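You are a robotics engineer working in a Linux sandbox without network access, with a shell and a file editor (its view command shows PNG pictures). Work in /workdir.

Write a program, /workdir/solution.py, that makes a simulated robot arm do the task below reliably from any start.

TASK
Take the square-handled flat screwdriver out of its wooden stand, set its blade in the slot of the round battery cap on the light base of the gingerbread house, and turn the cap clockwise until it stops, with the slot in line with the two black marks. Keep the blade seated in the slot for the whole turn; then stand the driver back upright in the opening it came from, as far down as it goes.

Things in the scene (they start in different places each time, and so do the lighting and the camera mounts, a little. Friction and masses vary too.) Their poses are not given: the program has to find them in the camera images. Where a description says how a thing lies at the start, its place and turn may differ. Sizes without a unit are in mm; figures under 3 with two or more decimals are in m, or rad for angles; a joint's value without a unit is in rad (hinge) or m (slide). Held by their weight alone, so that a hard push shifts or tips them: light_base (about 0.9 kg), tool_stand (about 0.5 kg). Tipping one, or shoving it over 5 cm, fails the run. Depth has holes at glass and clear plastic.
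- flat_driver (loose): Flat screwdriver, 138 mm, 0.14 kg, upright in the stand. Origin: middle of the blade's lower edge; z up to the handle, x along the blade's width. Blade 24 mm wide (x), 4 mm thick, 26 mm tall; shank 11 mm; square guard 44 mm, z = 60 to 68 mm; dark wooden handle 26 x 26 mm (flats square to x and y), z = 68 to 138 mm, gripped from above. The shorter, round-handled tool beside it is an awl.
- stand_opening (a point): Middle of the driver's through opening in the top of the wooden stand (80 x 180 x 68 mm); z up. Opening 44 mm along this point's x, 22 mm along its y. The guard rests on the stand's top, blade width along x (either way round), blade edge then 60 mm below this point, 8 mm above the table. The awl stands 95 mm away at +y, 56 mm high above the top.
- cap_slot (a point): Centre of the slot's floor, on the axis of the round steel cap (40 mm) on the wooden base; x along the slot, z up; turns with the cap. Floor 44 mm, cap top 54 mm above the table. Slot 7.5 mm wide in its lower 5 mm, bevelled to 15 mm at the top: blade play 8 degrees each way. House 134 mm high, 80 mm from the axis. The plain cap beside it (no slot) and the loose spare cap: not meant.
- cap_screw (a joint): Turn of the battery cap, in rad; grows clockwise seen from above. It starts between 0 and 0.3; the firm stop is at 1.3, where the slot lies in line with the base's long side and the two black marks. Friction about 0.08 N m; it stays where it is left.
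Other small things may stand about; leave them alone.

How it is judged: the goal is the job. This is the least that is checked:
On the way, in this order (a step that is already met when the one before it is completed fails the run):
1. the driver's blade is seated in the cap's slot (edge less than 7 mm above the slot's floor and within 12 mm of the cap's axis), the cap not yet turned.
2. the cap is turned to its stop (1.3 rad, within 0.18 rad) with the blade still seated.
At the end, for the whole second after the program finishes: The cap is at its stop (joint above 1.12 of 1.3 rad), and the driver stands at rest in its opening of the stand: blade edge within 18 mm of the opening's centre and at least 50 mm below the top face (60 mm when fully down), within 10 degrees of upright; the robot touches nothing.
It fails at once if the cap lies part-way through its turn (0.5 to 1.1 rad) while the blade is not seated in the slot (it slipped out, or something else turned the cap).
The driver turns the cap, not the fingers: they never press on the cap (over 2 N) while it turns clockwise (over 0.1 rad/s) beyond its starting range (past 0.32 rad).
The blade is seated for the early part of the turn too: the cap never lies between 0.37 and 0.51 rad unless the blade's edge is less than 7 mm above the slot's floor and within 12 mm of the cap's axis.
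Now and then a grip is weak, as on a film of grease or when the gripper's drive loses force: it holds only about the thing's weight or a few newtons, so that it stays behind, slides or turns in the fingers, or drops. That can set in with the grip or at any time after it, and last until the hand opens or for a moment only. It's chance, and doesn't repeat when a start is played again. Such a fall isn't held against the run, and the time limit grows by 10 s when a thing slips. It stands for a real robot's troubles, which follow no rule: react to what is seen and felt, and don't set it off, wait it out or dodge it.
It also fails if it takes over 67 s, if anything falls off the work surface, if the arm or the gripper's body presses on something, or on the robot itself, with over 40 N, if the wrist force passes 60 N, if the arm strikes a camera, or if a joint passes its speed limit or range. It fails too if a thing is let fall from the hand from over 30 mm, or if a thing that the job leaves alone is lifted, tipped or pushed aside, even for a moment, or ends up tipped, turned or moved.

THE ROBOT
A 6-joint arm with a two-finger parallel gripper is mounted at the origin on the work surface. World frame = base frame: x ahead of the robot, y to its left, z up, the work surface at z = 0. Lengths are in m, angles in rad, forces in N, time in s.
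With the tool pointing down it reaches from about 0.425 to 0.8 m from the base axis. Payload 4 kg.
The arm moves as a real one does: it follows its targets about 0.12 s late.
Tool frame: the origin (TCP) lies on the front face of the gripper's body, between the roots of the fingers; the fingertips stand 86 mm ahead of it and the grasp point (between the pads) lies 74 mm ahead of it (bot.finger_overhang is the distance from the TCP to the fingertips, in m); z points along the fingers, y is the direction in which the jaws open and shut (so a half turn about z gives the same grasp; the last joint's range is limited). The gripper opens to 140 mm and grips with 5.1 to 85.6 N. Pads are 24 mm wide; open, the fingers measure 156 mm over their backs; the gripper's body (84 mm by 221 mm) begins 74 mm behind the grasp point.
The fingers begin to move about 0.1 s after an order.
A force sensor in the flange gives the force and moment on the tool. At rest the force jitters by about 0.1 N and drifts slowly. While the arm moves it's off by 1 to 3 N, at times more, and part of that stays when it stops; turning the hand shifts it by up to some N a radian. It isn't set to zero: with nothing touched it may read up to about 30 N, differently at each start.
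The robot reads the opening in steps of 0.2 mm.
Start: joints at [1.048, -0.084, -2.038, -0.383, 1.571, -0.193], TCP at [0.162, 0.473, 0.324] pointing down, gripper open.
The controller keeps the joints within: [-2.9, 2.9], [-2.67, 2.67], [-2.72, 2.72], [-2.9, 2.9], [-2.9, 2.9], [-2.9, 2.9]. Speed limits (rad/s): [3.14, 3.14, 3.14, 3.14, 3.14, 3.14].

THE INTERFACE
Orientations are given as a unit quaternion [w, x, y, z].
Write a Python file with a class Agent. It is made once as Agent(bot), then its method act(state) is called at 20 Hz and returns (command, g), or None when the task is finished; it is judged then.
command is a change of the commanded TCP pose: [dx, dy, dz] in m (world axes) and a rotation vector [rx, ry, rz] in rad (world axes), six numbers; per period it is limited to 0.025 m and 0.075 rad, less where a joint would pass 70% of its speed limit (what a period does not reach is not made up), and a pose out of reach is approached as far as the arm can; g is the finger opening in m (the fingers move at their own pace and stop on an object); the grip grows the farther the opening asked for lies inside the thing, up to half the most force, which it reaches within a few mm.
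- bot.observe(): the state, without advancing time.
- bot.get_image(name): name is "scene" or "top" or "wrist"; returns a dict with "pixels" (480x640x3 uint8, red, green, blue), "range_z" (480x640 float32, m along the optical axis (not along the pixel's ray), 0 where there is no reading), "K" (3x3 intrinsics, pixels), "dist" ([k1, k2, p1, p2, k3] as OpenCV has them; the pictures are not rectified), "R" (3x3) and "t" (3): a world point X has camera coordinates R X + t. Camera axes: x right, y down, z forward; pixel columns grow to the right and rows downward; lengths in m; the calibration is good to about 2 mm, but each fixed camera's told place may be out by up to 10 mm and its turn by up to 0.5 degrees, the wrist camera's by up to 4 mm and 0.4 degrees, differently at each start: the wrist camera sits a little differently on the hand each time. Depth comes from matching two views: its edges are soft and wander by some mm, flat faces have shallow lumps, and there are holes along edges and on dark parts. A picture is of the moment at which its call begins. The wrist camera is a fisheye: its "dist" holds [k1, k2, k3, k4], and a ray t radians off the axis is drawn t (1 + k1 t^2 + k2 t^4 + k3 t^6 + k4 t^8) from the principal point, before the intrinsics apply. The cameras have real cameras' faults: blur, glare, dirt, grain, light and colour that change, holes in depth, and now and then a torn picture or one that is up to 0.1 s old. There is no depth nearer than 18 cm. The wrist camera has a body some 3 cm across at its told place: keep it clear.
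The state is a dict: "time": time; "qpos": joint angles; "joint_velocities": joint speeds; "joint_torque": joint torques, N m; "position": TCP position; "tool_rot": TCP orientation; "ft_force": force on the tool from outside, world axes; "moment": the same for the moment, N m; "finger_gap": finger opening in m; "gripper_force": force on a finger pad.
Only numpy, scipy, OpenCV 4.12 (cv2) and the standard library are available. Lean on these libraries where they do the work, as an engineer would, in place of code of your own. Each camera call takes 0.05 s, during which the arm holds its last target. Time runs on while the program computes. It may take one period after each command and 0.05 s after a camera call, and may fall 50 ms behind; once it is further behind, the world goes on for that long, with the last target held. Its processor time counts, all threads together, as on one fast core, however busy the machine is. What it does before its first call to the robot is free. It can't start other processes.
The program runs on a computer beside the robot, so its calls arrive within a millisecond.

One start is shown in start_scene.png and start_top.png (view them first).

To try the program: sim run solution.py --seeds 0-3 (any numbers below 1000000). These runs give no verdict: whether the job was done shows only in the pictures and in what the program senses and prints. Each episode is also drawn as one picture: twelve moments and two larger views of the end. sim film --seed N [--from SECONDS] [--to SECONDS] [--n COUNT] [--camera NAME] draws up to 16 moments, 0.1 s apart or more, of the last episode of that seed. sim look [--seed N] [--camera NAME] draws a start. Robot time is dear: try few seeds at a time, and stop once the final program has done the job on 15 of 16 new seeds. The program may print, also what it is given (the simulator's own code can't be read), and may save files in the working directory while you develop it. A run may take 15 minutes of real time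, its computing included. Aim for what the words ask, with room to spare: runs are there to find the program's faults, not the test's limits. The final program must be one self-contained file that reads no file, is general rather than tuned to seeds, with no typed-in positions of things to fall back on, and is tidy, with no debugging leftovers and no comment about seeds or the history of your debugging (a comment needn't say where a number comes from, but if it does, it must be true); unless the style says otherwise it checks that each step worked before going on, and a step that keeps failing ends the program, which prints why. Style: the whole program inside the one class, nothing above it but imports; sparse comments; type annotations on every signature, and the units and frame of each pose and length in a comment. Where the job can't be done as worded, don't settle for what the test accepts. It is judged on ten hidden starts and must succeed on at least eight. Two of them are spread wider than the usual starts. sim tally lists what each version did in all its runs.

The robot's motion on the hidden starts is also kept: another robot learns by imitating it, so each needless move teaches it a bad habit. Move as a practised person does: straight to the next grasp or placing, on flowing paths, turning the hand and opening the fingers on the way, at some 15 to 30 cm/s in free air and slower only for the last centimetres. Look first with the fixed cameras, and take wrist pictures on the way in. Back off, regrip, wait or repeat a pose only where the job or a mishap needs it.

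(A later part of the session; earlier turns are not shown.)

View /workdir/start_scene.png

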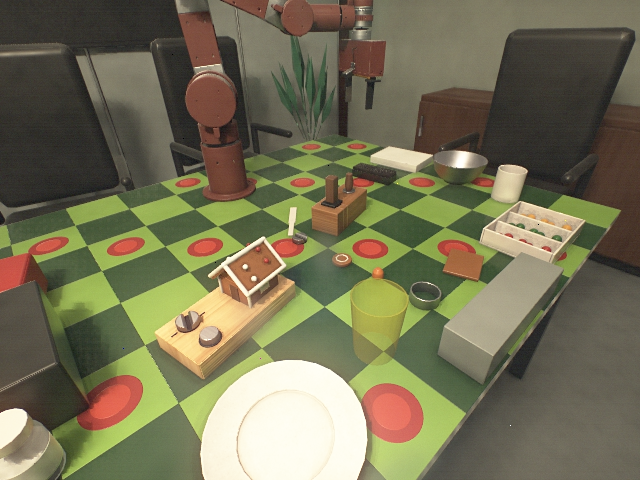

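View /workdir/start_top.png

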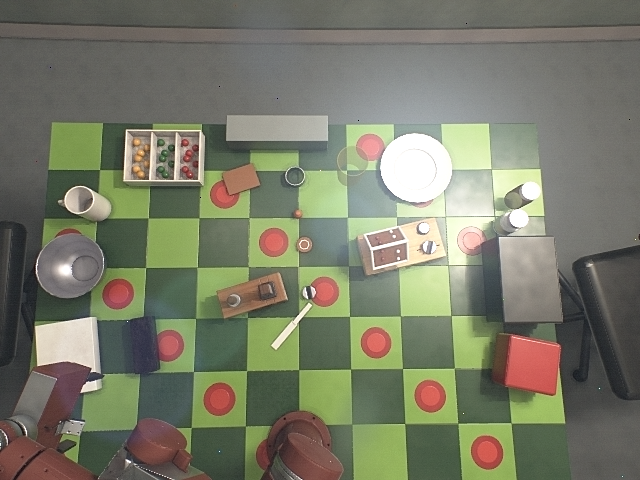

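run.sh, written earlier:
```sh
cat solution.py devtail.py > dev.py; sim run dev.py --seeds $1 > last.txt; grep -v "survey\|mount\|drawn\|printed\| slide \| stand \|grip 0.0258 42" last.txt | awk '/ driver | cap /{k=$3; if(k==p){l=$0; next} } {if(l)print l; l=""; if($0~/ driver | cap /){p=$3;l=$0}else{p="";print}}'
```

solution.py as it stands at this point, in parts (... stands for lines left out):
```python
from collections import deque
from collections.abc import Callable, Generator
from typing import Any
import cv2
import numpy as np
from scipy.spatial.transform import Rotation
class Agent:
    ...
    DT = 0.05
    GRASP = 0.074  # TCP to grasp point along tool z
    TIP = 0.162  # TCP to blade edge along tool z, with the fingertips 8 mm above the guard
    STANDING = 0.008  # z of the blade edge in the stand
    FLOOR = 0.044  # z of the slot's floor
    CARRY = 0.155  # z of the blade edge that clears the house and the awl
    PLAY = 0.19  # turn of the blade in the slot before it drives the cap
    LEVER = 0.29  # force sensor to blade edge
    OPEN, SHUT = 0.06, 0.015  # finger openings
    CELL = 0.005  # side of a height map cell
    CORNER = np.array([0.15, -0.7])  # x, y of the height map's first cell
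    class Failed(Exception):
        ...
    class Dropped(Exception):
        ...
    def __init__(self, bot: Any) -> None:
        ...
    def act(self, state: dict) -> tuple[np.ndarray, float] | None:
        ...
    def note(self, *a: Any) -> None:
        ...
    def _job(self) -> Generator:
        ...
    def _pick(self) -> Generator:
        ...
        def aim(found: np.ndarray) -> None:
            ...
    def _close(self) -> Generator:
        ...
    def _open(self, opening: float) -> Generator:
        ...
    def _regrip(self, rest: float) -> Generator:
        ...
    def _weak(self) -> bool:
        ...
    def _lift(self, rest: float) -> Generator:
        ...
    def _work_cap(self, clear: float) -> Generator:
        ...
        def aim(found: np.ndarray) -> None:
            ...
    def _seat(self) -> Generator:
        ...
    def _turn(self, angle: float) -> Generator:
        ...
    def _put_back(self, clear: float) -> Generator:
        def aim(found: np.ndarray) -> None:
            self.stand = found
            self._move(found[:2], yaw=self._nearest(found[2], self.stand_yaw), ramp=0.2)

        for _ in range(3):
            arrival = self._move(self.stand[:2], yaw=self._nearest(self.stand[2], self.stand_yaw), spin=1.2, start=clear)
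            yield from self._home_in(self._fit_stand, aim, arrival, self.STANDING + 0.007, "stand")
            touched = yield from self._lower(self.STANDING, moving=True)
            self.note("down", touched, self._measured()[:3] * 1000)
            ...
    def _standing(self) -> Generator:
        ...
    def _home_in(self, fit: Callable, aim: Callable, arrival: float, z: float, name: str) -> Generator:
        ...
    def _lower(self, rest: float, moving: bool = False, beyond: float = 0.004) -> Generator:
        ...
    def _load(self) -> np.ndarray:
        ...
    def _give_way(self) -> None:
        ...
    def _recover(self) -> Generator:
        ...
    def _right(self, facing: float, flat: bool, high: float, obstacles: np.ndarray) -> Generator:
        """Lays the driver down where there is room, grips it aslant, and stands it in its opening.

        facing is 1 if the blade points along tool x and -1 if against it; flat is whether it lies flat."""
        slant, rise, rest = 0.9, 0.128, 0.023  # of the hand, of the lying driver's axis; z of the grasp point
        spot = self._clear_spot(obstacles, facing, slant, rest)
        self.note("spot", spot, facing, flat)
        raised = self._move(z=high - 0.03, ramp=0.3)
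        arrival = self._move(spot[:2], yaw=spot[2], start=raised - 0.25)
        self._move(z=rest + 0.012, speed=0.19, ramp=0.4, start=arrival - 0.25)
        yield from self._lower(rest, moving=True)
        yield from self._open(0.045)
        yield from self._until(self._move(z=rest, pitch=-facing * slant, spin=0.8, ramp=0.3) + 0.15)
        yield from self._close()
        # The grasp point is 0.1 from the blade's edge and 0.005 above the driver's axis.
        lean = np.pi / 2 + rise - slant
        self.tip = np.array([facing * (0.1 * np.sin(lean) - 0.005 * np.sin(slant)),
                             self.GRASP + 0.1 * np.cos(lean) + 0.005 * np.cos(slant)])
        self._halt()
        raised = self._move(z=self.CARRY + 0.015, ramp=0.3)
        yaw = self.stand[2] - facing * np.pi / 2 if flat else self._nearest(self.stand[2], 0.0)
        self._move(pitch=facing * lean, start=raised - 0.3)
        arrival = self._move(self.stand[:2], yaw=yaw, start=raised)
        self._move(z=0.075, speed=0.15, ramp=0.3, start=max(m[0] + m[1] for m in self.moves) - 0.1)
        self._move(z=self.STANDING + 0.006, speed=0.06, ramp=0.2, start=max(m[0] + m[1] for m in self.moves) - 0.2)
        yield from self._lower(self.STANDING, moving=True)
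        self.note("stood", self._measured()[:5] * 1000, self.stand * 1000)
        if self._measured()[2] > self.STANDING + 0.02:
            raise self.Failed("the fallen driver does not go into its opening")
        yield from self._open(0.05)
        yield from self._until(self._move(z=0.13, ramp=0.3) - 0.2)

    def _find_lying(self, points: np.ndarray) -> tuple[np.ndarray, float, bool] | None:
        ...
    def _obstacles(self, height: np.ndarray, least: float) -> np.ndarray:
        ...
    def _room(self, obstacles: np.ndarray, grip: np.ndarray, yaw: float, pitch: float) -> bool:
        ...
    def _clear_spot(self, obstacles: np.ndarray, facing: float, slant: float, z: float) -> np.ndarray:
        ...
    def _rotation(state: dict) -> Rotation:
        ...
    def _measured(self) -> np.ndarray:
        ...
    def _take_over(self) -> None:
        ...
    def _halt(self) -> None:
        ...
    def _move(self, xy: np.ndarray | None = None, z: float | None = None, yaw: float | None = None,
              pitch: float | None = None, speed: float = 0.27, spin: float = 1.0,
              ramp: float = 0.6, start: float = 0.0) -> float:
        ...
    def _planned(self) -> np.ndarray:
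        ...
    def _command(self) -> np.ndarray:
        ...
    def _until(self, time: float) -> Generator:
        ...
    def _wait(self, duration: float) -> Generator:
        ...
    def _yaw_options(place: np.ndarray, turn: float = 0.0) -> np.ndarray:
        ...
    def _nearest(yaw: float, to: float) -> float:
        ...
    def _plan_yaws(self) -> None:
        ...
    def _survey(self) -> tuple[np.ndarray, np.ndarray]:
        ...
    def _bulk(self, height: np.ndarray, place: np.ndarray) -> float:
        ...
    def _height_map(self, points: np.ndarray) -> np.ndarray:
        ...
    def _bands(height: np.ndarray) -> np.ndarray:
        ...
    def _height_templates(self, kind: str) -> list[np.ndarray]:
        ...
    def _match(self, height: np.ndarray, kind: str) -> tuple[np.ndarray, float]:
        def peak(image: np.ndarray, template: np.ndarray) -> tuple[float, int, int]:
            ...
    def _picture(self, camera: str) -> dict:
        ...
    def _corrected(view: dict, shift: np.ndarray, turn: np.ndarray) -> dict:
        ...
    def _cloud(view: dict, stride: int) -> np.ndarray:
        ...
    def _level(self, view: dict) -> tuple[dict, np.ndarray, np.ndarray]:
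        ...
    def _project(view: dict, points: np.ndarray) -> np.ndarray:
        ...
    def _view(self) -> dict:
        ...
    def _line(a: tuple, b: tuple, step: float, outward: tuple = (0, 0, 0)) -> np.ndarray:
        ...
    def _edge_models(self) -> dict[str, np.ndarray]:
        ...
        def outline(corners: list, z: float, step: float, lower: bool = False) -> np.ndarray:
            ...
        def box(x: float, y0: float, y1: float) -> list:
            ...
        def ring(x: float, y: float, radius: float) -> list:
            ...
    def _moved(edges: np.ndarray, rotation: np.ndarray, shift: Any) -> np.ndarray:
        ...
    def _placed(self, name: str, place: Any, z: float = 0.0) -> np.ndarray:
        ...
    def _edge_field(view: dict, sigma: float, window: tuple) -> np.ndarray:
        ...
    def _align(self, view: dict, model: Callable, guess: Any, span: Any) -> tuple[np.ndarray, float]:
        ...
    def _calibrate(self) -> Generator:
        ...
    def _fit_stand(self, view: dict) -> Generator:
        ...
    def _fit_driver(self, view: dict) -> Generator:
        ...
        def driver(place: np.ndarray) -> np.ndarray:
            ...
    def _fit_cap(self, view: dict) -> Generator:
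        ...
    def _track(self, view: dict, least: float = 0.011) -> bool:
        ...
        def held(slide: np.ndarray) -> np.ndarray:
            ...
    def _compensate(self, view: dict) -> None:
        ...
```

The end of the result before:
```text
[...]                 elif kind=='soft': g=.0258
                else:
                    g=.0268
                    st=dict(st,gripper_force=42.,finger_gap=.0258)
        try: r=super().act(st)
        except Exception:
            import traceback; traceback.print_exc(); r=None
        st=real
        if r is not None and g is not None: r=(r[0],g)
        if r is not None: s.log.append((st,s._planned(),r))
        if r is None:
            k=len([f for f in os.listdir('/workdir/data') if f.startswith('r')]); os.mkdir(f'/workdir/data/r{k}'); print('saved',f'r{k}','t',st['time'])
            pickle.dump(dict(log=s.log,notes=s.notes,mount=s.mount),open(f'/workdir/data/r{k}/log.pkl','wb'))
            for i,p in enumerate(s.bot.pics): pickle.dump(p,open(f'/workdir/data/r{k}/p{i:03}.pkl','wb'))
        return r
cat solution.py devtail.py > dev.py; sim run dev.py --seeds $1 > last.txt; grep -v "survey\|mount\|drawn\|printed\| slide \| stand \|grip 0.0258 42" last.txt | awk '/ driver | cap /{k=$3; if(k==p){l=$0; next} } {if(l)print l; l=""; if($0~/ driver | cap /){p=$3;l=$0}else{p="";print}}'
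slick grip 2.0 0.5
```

```bash
cd /workdir && cat -n solution.py | sed -n '610,624p;797,900p'; sim tally; cat q.py; cat util.py
```

```text
   610	        return rays * view["range_z"][v * stride, u * stride, None] @ view["R"] + view["eye"]
   611	
   612	    def _level(self, view: dict) -> tuple[dict, np.ndarray, np.ndarray]:
   613	        """Shifts and tilts the camera so that the table lies at z = 0."""
   614	        points = self._cloud(view, 8)
   615	        points = points[abs(points[:, 2]) < 0.025]
   616	        basis = np.c_[points[:, :2] - view["eye"][:2], np.ones(len(points))]
   617	        keep = np.ones(len(points), bool)
   618	        for _ in range(6):
   619	            plane = np.linalg.lstsq(basis[keep], points[keep, 2], rcond=None)[0]
   620	            miss = abs(basis @ plane - points[:, 2])
   621	            keep = miss < 3 * np.median(miss[keep])
   622	        shift, turn = np.array([0, 0, -plane[2]]), np.array([-plane[1], plane[0], 0])
   623	        return self._corrected(view, shift, turn), shift, turn
   624	
   797	        yield
   798	        # The slot's edges all run one way, so the gradient over the cap's top gives its direction.
   799	        x, y = np.mgrid[-20:21, -20:21] * 0.0008
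   800	        top = np.c_[base[0] + x.ravel(), base[1] + y.ravel(), np.full(x.size, self.FLOOR + 0.01)]
   801	        uv = self._project(view, top).reshape(41, 41, 2).astype(np.float32)
   802	        grey = cv2.remap(view["pixels"], uv, None, cv2.INTER_LINEAR).mean(2)
   803	        free = cv2.erode(cv2.remap(view["free"], uv, None, cv2.INTER_NEAREST), np.ones((7, 7)))
   804	        gx, gy = np.gradient(cv2.GaussianBlur(grey, (0, 0), 1.0))
   805	        stripes = ((gx + 1j * gy) ** 2)[(np.hypot(x, y) < 0.014) & (free > 0)]
   806	        clear = len(stripes) > 300 and abs(stripes.sum()) > 0.7 * abs(stripes).sum()
   807	        short = (np.angle(stripes.sum()) / 2 - base[2] + 0.9) % np.pi - 0.9
   808	        self.note("cap", base * 1000, short, len(stripes), abs(stripes.sum()) / (abs(stripes).sum() + 1e-9), score)
   809	        return np.r_[base[:2], base[2] + np.pi / 2 + short if clear else np.nan, base] if score > 0.25 else None
   810	
   811	    def _track(self, view: dict, least: float = 0.011) -> bool:
   812	        """Updates how far the driver has slid down in the fingers, if by more than least; returns whether."""
   813	        def held(slide: np.ndarray) -> np.ndarray:
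   814	            tip = view["hand"] @ (-0.0008, 0, self.TIP + slide[0])
   815	            return self._moved(self.edges["held"], view["hand"] * (1, -1, -1), view["tcp"] + tip)
   816	
   817	        view = dict(view, free=np.ones((480, 640), np.uint8))
   818	        (slide,), score = max((self._align(view, held, [guess], [0.01]) for guess in (0.0, 0.018, 0.036, 0.054)),
   819	                              key=lambda fit: fit[1])
   820	        self.note("slide", slide * 1000, score)
   821	        if score < 0.3 or abs(self.TIP + slide - self.tip[1]) < least:
   822	            return False
   823	        self.note("SLIP", slide)
   824	        self.tip[1] = self.TIP + slide
   825	        return True
   826	
   827	    def _compensate(self, view: dict) -> None:
   828	        """Keeps the blade on its path if the driver has slid."""
   829	        if self._track(view):
   830	            self._move(ramp=0.2)
versions 1-1: 1 runs
version 2, grab.py: 11 runs, on seeds 1-11; peak wrist force 0 N, highest fall 0 mm, largest shift of a thing to be left alone 0 mm
version 3, look.py: 2 runs, on seeds 0,3; peak wrist force 3 N, highest fall 0 mm, largest shift of a thing to be left alone 0 mm
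version 4, look.py: 2 runs, on seeds 0,3; peak wrist force 3 N, highest fall 0 mm, largest shift of a thing to be left alone 0 mm
version 5, dev.py: 1 runs, on seeds 3; peak wrist force 7 N, highest fall 0 mm, largest shift of a thing to be left alone 0 mm
version 6, dev.py: 2 runs, on seeds 0-1; peak wrist force 9 N, highest fall 0 mm, largest shift of a thing to be left alone 0 mm
version 7, t.py: 1 runs, on seeds 1; peak wrist force 1 N, highest fall 0 mm, largest shift of a thing to be left alone 0 mm
version 8, dev.py: 2 runs, on seeds 0-1; peak wrist force 9 N, highest fall 0 mm, largest shift of a thing to be left alone 0 mm
version 9, dev.py: 4 runs, on seeds 2-5; peak wrist force 16 N, highest fall 0 mm, largest shift of a thing to be left alone 0 mm
version 10, dev.py: 8 runs, on seeds 5-12; peak wrist force 13 N, highest fall 1 mm, largest shift of a thing to be left alone 0 mm
version 11, dev.py: 16 runs, on seeds 13-28; peak wrist force 14 N, highest fall 0 mm, largest shift of a thing to be left alone 0 mm
version 12, dev.py: 4 runs, on seeds 29-32; peak wrist force 9 N, highest fall 126 mm, largest shift of a thing to be left alone 8 mm
version 13, dev.py: 3 runs, on seeds 29,31-32; peak wrist force 23 N, highest fall 132 mm, largest shift of a thing to be left alone 0 mm
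The program as it stands hasn't run.
from util import *
import sys
np.set_printoptions(linewidth=220,suppress=True,precision=2,floatmode='fixed')
d=pickle.load(open(f'data/{sys.argv[1]}/log.pkl','rb')); t0,t1=map(float,sys.argv[2:4]); n=int(sys.argv[4])
for st,p,r in d['log'][::n]:
    if t0<=st['time']<=t1:
        R=Ro.from_quat(st['tool_rot'],scalar_first=True); g=st['position']+R.apply([p[5],0,p[6]])
        print(f"{st['time']:.2f}",p[:5],'err',((g-p[:3])*1000).round(),'q',st['qpos'],'F',st['ft_force'].round(),f"{st['finger_gap']*1000:.1f}")
import pickle,cv2,numpy as np
def rays(im,fish):
    u,v=np.meshgrid(np.arange(640.),np.arange(480.))
    p=np.stack([u,v],-1).reshape(-1,1,2)
    n=cv2.fisheye.undistortPoints(p,im['K'],im['dist']) if fish else cv2.undistortPoints(p,im['K'],im['dist'])
    return np.concatenate([n.reshape(480,640,2),np.ones((480,640,1))],-1)
def cloud(im,fish=False):
    z=im['range_z']; P=(rays(im,fish)*z[...,None]-im['t'])@im['R']
    return P,z>0
def hmap(P,ok,x0=.25,x1=.9,y0=-.55,y1=.55,r=.002):
    p=P[ok]; i=((x1-p[:,0])/r).astype(int); j=((y1-p[:,1])/r).astype(int)
    H=np.full((int((x1-x0)/r),int((y1-y0)/r)),-1.)
    m=(i>=0)&(i<H.shape[0])&(j>=0)&(j<H.shape[1])
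    np.maximum.at(H,(i[m],j[m]),p[m,2]); return H
def col(H,lo=-.01,hi=.15):
    c=cv2.applyColorMap((np.clip((H-lo)/(hi-lo),0,1)*255).astype(np.uint8),cv2.COLORMAP_TURBO); c[H<=-1]=0; return c
import glob
def load(n):
    d=pickle.load(open(f'data/{n}/log.pkl','rb')); d['pics']=[pickle.load(open(f,'rb')) for f in sorted(glob.glob(f'data/{n}/p*.pkl'))]; return d
from scipy.spatial.transform import Rotation as Ro
def proj(im,X,R=None,t=None):
    R=im['R'] if R is None else R; t=im['t'] if t is None else t
    c=X@R.T+t; r=np.hypot(c[...,0],c[...,1]); th=np.arctan2(r,c[...,2]); k=im['dist']
    s=th*(1+k[0]*th**2)/np.maximum(r,1e-9); K=im['K']
    return np.stack([K[0,0]*c[...,0]*s+K[0,2],K[1,1]*c[...,1]*s+K[1,2]],-1)
def ortho(im,c,yaw,z,hx,hy,r,R=None,t=None):
    i,j=np.mgrid[hx:-hx:-r,hy:-hy:-r]
    X=np.stack([c[0]+np.cos(yaw)*i-np.sin(yaw)*j,c[1]+np.sin(yaw)*i+np.cos(yaw)*j,z+0*i],-1)
    uv=proj(im,X,R,t).astype(np.float32); return cv2.remap(im['pixels'],uv,None,cv2.INTER_CUBIC)
def overlay(a,view,edges,half=(90,130),z=3):
    uv=a._project(view,edges[np.einsum("ij,ij->i", edges[:, 6:], view["eye"] - edges[:, :3]) >= 0][:,:3]); c=np.clip(uv.mean(0).astype(int),half[::-1],(640-half[1],480-half[0]))
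    o=cv2.resize(view['pixels'][c[1]-half[0]:c[1]+half[0],c[0]-half[1]:c[0]+half[1]],None,fx=z,fy=z,interpolation=cv2.INTER_CUBIC)
    for q in (uv-(c[0]-half[1],c[1]-half[0])+.5)*z-.5: cv2.circle(o,(int(round(q[0])),int(round(q[1]))),1,(0,255,255),-1)
    return o[...,::-1]
def tile(ims,n):
    ims=list(ims)+[0*ims[0]]*(-len(ims)%n); return np.vstack([np.hstack(ims[i:i+n]) for i in range(0,len(ims),n)])
class Replay:
    def __init__(s,d): s.d=d; s.i=0
    def observe(s): return s.d['pics'][s.i][1]
    def get_image(s,n): return s.d['pics'][s.i][2]
def agent(n):
    import solution
    d=load(n); b=Replay(d); a=solution.Agent(b); a.mount=d['mount']; b.i=[p[0] for p in d['pics']].index('wrist'); a._view(); return a,b,d
def drain(g):
    try:
        while True: next(g)
    except StopIteration as e: return e.value
```

```bash
cd /workdir && python - <<'E'
s=open('solution.py').read()
old=s[s.index("        self._move(pitch=facing * lean, start=raised - 0.3)\n"):s.index("        yield from self._lower(self.STANDING, moving=True)\n        self.note(\"stood\"")]
new='''        upright = self._move(pitch=0.0, start=raised - 0.3)  # a leaning hand cannot turn all the way round
        arrival = self._move(self.stand[:2], yaw=yaw, start=upright - 0.6)
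        leaning = self._move(pitch=facing * lean, start=arrival - 0.6)
        near = self._move(z=0.075, speed=0.15, ramp=0.3, start=leaning - 0.2)
        self._move(z=self.STANDING + 0.006, speed=0.06, ramp=0.2, start=near - 0.2)
'''
s=s.replace(old,new)
open('solution.py','w').write(s)
E
bash run.sh 32-33
```

```text
seed 32: ran (24.02 s, 0.07 s of it while the program computed)
  peaks (forces smoothed over 0.04 s; joint_speed as a share of its limit): {'wrist_N': 17.28, 'joint_speed': 0.52}
    4.37 #5 driver [ 480.5 -206.3  179.1] [ 479.8 -205.4  140.6] 0.4688 0.5041
    5.47 #5 WEAK 32.0617 0.0259
    5.97 #7 SLIP 0.0007
    6.17 #7 WEAK-END 42.7999 0.0258
    6.52 #7 regrip [0.    0.163]
    7.52 #7 WEAK 0.0000 0.0265
    7.92 #8 SLIP 0.0176
    7.97 #8 INJ-END
    8.07 #9 SLIP 0.0207
    8.12 #9 WEAK-END 42.8019 0.0258
    8.42 #9 regrip [0.    0.183]
    13.12 #15 cap [ 564.1  276.1 -197.1] 1.0258 841 0.9984 0.6750
    14.37 #15 seat True [565.7 276.6  44.1]
    16.52 #15 stop True -0.0078 0.0258 [564.  275.5  44.2]
    17.57 #17 cap [ 562.8  275.5 -188.9] 0.0090 202 0.9771 0.6041
    21.52 #21 down True [ 483.7 -206.3    8.3]
    22.72 #22 driver [ 482.9 -207.1  154.8] [ 481.3 -206.2  154.8] 0.4969 0.5110
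    saved r40 t 22.7167
seed 33: ran (45.33 s, 0.07 s of it while the program computed)
  peaks (forces smoothed over 0.04 s; joint_speed as a share of its limit): {'wrist_N': 10.97, 'joint_speed': 0.52}
    4.67 #5 driver [ 624.8 -204.3  -34.2] [ 625.1 -202.3   21.1] 0.4789 0.5070
    7.88 #8 WEAK 0.2129 0.0265
    8.22 #9 INJ-END
    8.22 #9 cap [ 548.1  209.3 -248.9] 1.1804 894 0.9900 0.5809
    8.43 #9 DROPPED
    8.47 #9 WEAK-END 0.0000 0.0158
    10.53 #10 blob [0.572 0.081] 849 -0.0699 0.0681 0.0417 220 134
    10.53 #10 lying [0.566 0.107 0.022] -1.3476 True -1.0000 0.0000
    14.72 #10 spot [ 0.441 -0.089  1.371] -1.0000 True
    26.48 #10 stood [ 626.2 -202.1   10.6 1592.6 -799.7] [ 625.1 -202.3   21.1]
    29.98 #13 driver [ 626.8 -202.9  -12.3] [ 625.5 -202.9   33.3] 0.4787 0.5138
    34.38 #19 cap [ 546.9  211.2 -265. ] 1.1950 672 0.9964 0.6863
    35.58 #19 seat True [548.6 211.6  44.9]
    37.92 #19 stop True -0.0054 0.0258 [546.6 209.9  45. ]
    39.08 #21 cap [ 545.5  211.6 -256.6] -0.0217 173 0.9967 0.6506
    42.83 #25 down True [ 626.8 -202.4    9. ]
    44.02 #26 driver [ 625.9 -203.1   36. ] [ 625.3 -202.2   29.6] 0.4901 0.5151
    saved r41 t 44.025
2 run
```

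```bash
cd /workdir && echo "slick stop 2.3 0.5" > inject.txt && bash run.sh 34-35; echo "slick stop 0 9" > inject.txt && bash run.sh 36-36;  echo "soft seat 0.3 9" > inject.txt && bash run.sh 37-37; echo "slick grip 0 9" > inject.txt && bash run.sh 38-38
```

```text
seed 34: ran (18.53 s, 0.08 s of it while the program computed)
  peaks (forces smoothed over 0.04 s; joint_speed as a share of its limit): {'wrist_N': 4.13, 'joint_speed': 0.25}
    3.93 #5 driver [660.   90.3 394.2] [658.7  86.9 394.2] 0.5252 0.5322
    4.88 #5 grip 0.0259 42.4312
    8.53 #11 cap [ 511.3 -358.   144.1] 1.2250 770 0.9954 0.7070
    9.68 #11 seat True [ 512.  -358.    44.9]
    12.23 #11 stop True -0.0379 0.0259 [ 511.  -358.5   44.8]
    13.28 #13 cap [ 510.8 -358.4  144.1] -0.0105 344 0.9945 0.6450
    14.78 #14 WEAK 0.0000 0.0265
    15.13 #15 INJ-END
    15.38 #16 DROPPED
    15.43 #16 WEAK-END 0.0000 0.0153
    17.23 #17 blob [ 0.583 -0.006] 751 -0.0719 0.0666 0.0440 227 42
    17.23 #17 lying [0.576 0.01  0.023] -1.1919 False -1.0000 None
    Giving up: the fallen driver lies where the hand has no room.
    saved r42 t 17.1833
seed 35: ran (27.38 s, 0.08 s of it while the program computed)
  peaks (forces smoothed over 0.04 s; joint_speed as a share of its limit): {'wrist_N': 8.95, 'joint_speed': 0.48}
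    5.03 #5 driver [ 460.3 -370.7  503.9] [ 458.6 -373.4  405.7] 0.5082 0.4158
    9.38 #11 cap [600.4  40.2 438.2] 1.2030 802 0.9877 0.6565
    10.63 #11 seat True [602.5  40.2  45.1]
    13.03 #11 stop True -0.0132 0.0258 [600.8  37.6  45.2]
    14.08 #13 cap [599.1  38.9 429.9] 0.0196 222 0.9897 0.6211
    15.53 #14 WEAK 0.0000 0.0265
    15.88 #15 INJ-END
    16.08 #16 DROPPED
    16.13 #16 WEAK-END 0.0000 0.0158
    21.88 #18 blob [ 0.605 -0.398] 344 -0.1170 0.0227 0.0364 60 0
    26.08 #19 driver [ 462.7 -379.8  434.3] [ 458.2 -374.   408.1] 0.2712 0.4193
    saved r43 t 26.0833
2 run
seed 36: ran (20.78 s, 0.08 s of it while the program computed)
  peaks (forces smoothed over 0.04 s; joint_speed as a share of its limit): {'wrist_N': 12.68, 'joint_speed': 0.29}
    3.53 #5 driver [490.9 100.1 372.2] [492.4 102.1 363.4] 0.5161 0.3951
    7.43 #10 cap [ 508.3 -202.5 -109.2] 1.0100 687 0.9938 0.6518
    8.58 #10 seat True [ 509.  -202.6   44.7]
    10.78 #10 stop True -0.0215 0.0258 [ 507.2 -203.5   44.8]
    10.98 #10 WEAK 0.2763 0.0265
    11.48 #11 SLIP 0.0180
    11.63 #12 SLIP 0.0248
    12.43 #12 regrip [0.    0.187]
    12.48 #12 WEAK-END 0.0055 0.0269
    12.48 #12 INJ-END
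    13.48 #12 grip 0.0259 42.3845
    14.33 #14 cap [ 509.1 -203.4  -99.2] 0.0076 192 0.9924 0.6414
    18.28 #18 down True [495.  102.5   8.2]
    19.48 #19 driver [494.3 101.4 364.3] [492.3 102.1 364.3] 0.5081 0.4137
    saved r44 t 19.4833
1 run
seed 37: ran (22.47 s, 0.07 s of it while the program computed)
  peaks (forces smoothed over 0.04 s; joint_speed as a share of its limit): {'wrist_N': 8.74, 'joint_speed': 0.32}
    5.12 #5 driver [ 550.7 -368.8 -467.3] [ 551.4 -371.  -447.8] 0.5179 0.4372
    10.28 #12 cap [493.3 205.3 192.4] 1.2508 701 0.9961 0.6166
    11.53 #12 seat True [495.2 205.7  44.9]
    12.03 #12 WEAK 24.9693 0.0259
    14.03 #12 stop True -0.0214 0.0259 [492.9 202.5  45. ]
    14.22 #12 regrip [0.    0.162]
    14.28 #12 WEAK-END 7.3503 0.0259
    14.28 #12 INJ-END
    15.97 #14 cap [491.2 205.5 167.3] 0.0042 117 0.9968 0.4970
    18.38 #16 WEAK 14.6553 0.0259
    18.48 #17 WEAK-END 42.8486 0.0258
    20.02 #18 down True [ 552.7 -371.    11.7]
    21.18 #19 driver [ 553.7 -372.1 -433.5] [ 551.7 -371.  -448. ] 0.5227 0.4760
    saved r45 t 21.175
1 run
seed 38: ran (23.46 s, 0.06 s of it while the program computed)
  peaks (forces smoothed over 0.04 s; joint_speed as a share of its limit): {'wrist_N': 23.49, 'joint_speed': 0.25}
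    3.86 #5 driver [678.7 153.3  -5.1] [677.8 155.4 -19.4] 0.5051 0.3924
    4.81 #5 grip 0.0259 42.5954
    5.01 #5 WEAK 0.0020 0.0265
    5.31 #6 SLIP 0.0145
    5.46 #7 SLIP 0.0176
    6.26 #7 regrip [0.   0.18]
    6.31 #7 WEAK-END 0.0000 0.0269
    6.31 #7 INJ-END
    7.76 #8 SLIP -0.0137
    7.91 #9 SLIP -0.0137
    8.46 #9 regrip [0.    0.148]
    12.81 #15 cap [ 531.7 -228.2  119.5] 1.0866 817 0.9830 0.6746
    14.01 #15 seat True [ 532.2 -228.1   44.1]
    16.26 #15 stop True -0.0125 0.0258 [ 531.  -228.3   44.3]
    17.31 #17 cap [ 530.9 -228.4  119.5] 0.0072 327 0.9869 0.6182
    20.96 #21 down True [679.7 155.6   8.2]
    22.16 #22 driver [678.5 155.3 -43. ] [678.  155.6 -17. ] 0.4879 0.4223
    saved r46 t 22.1583
1 run
```

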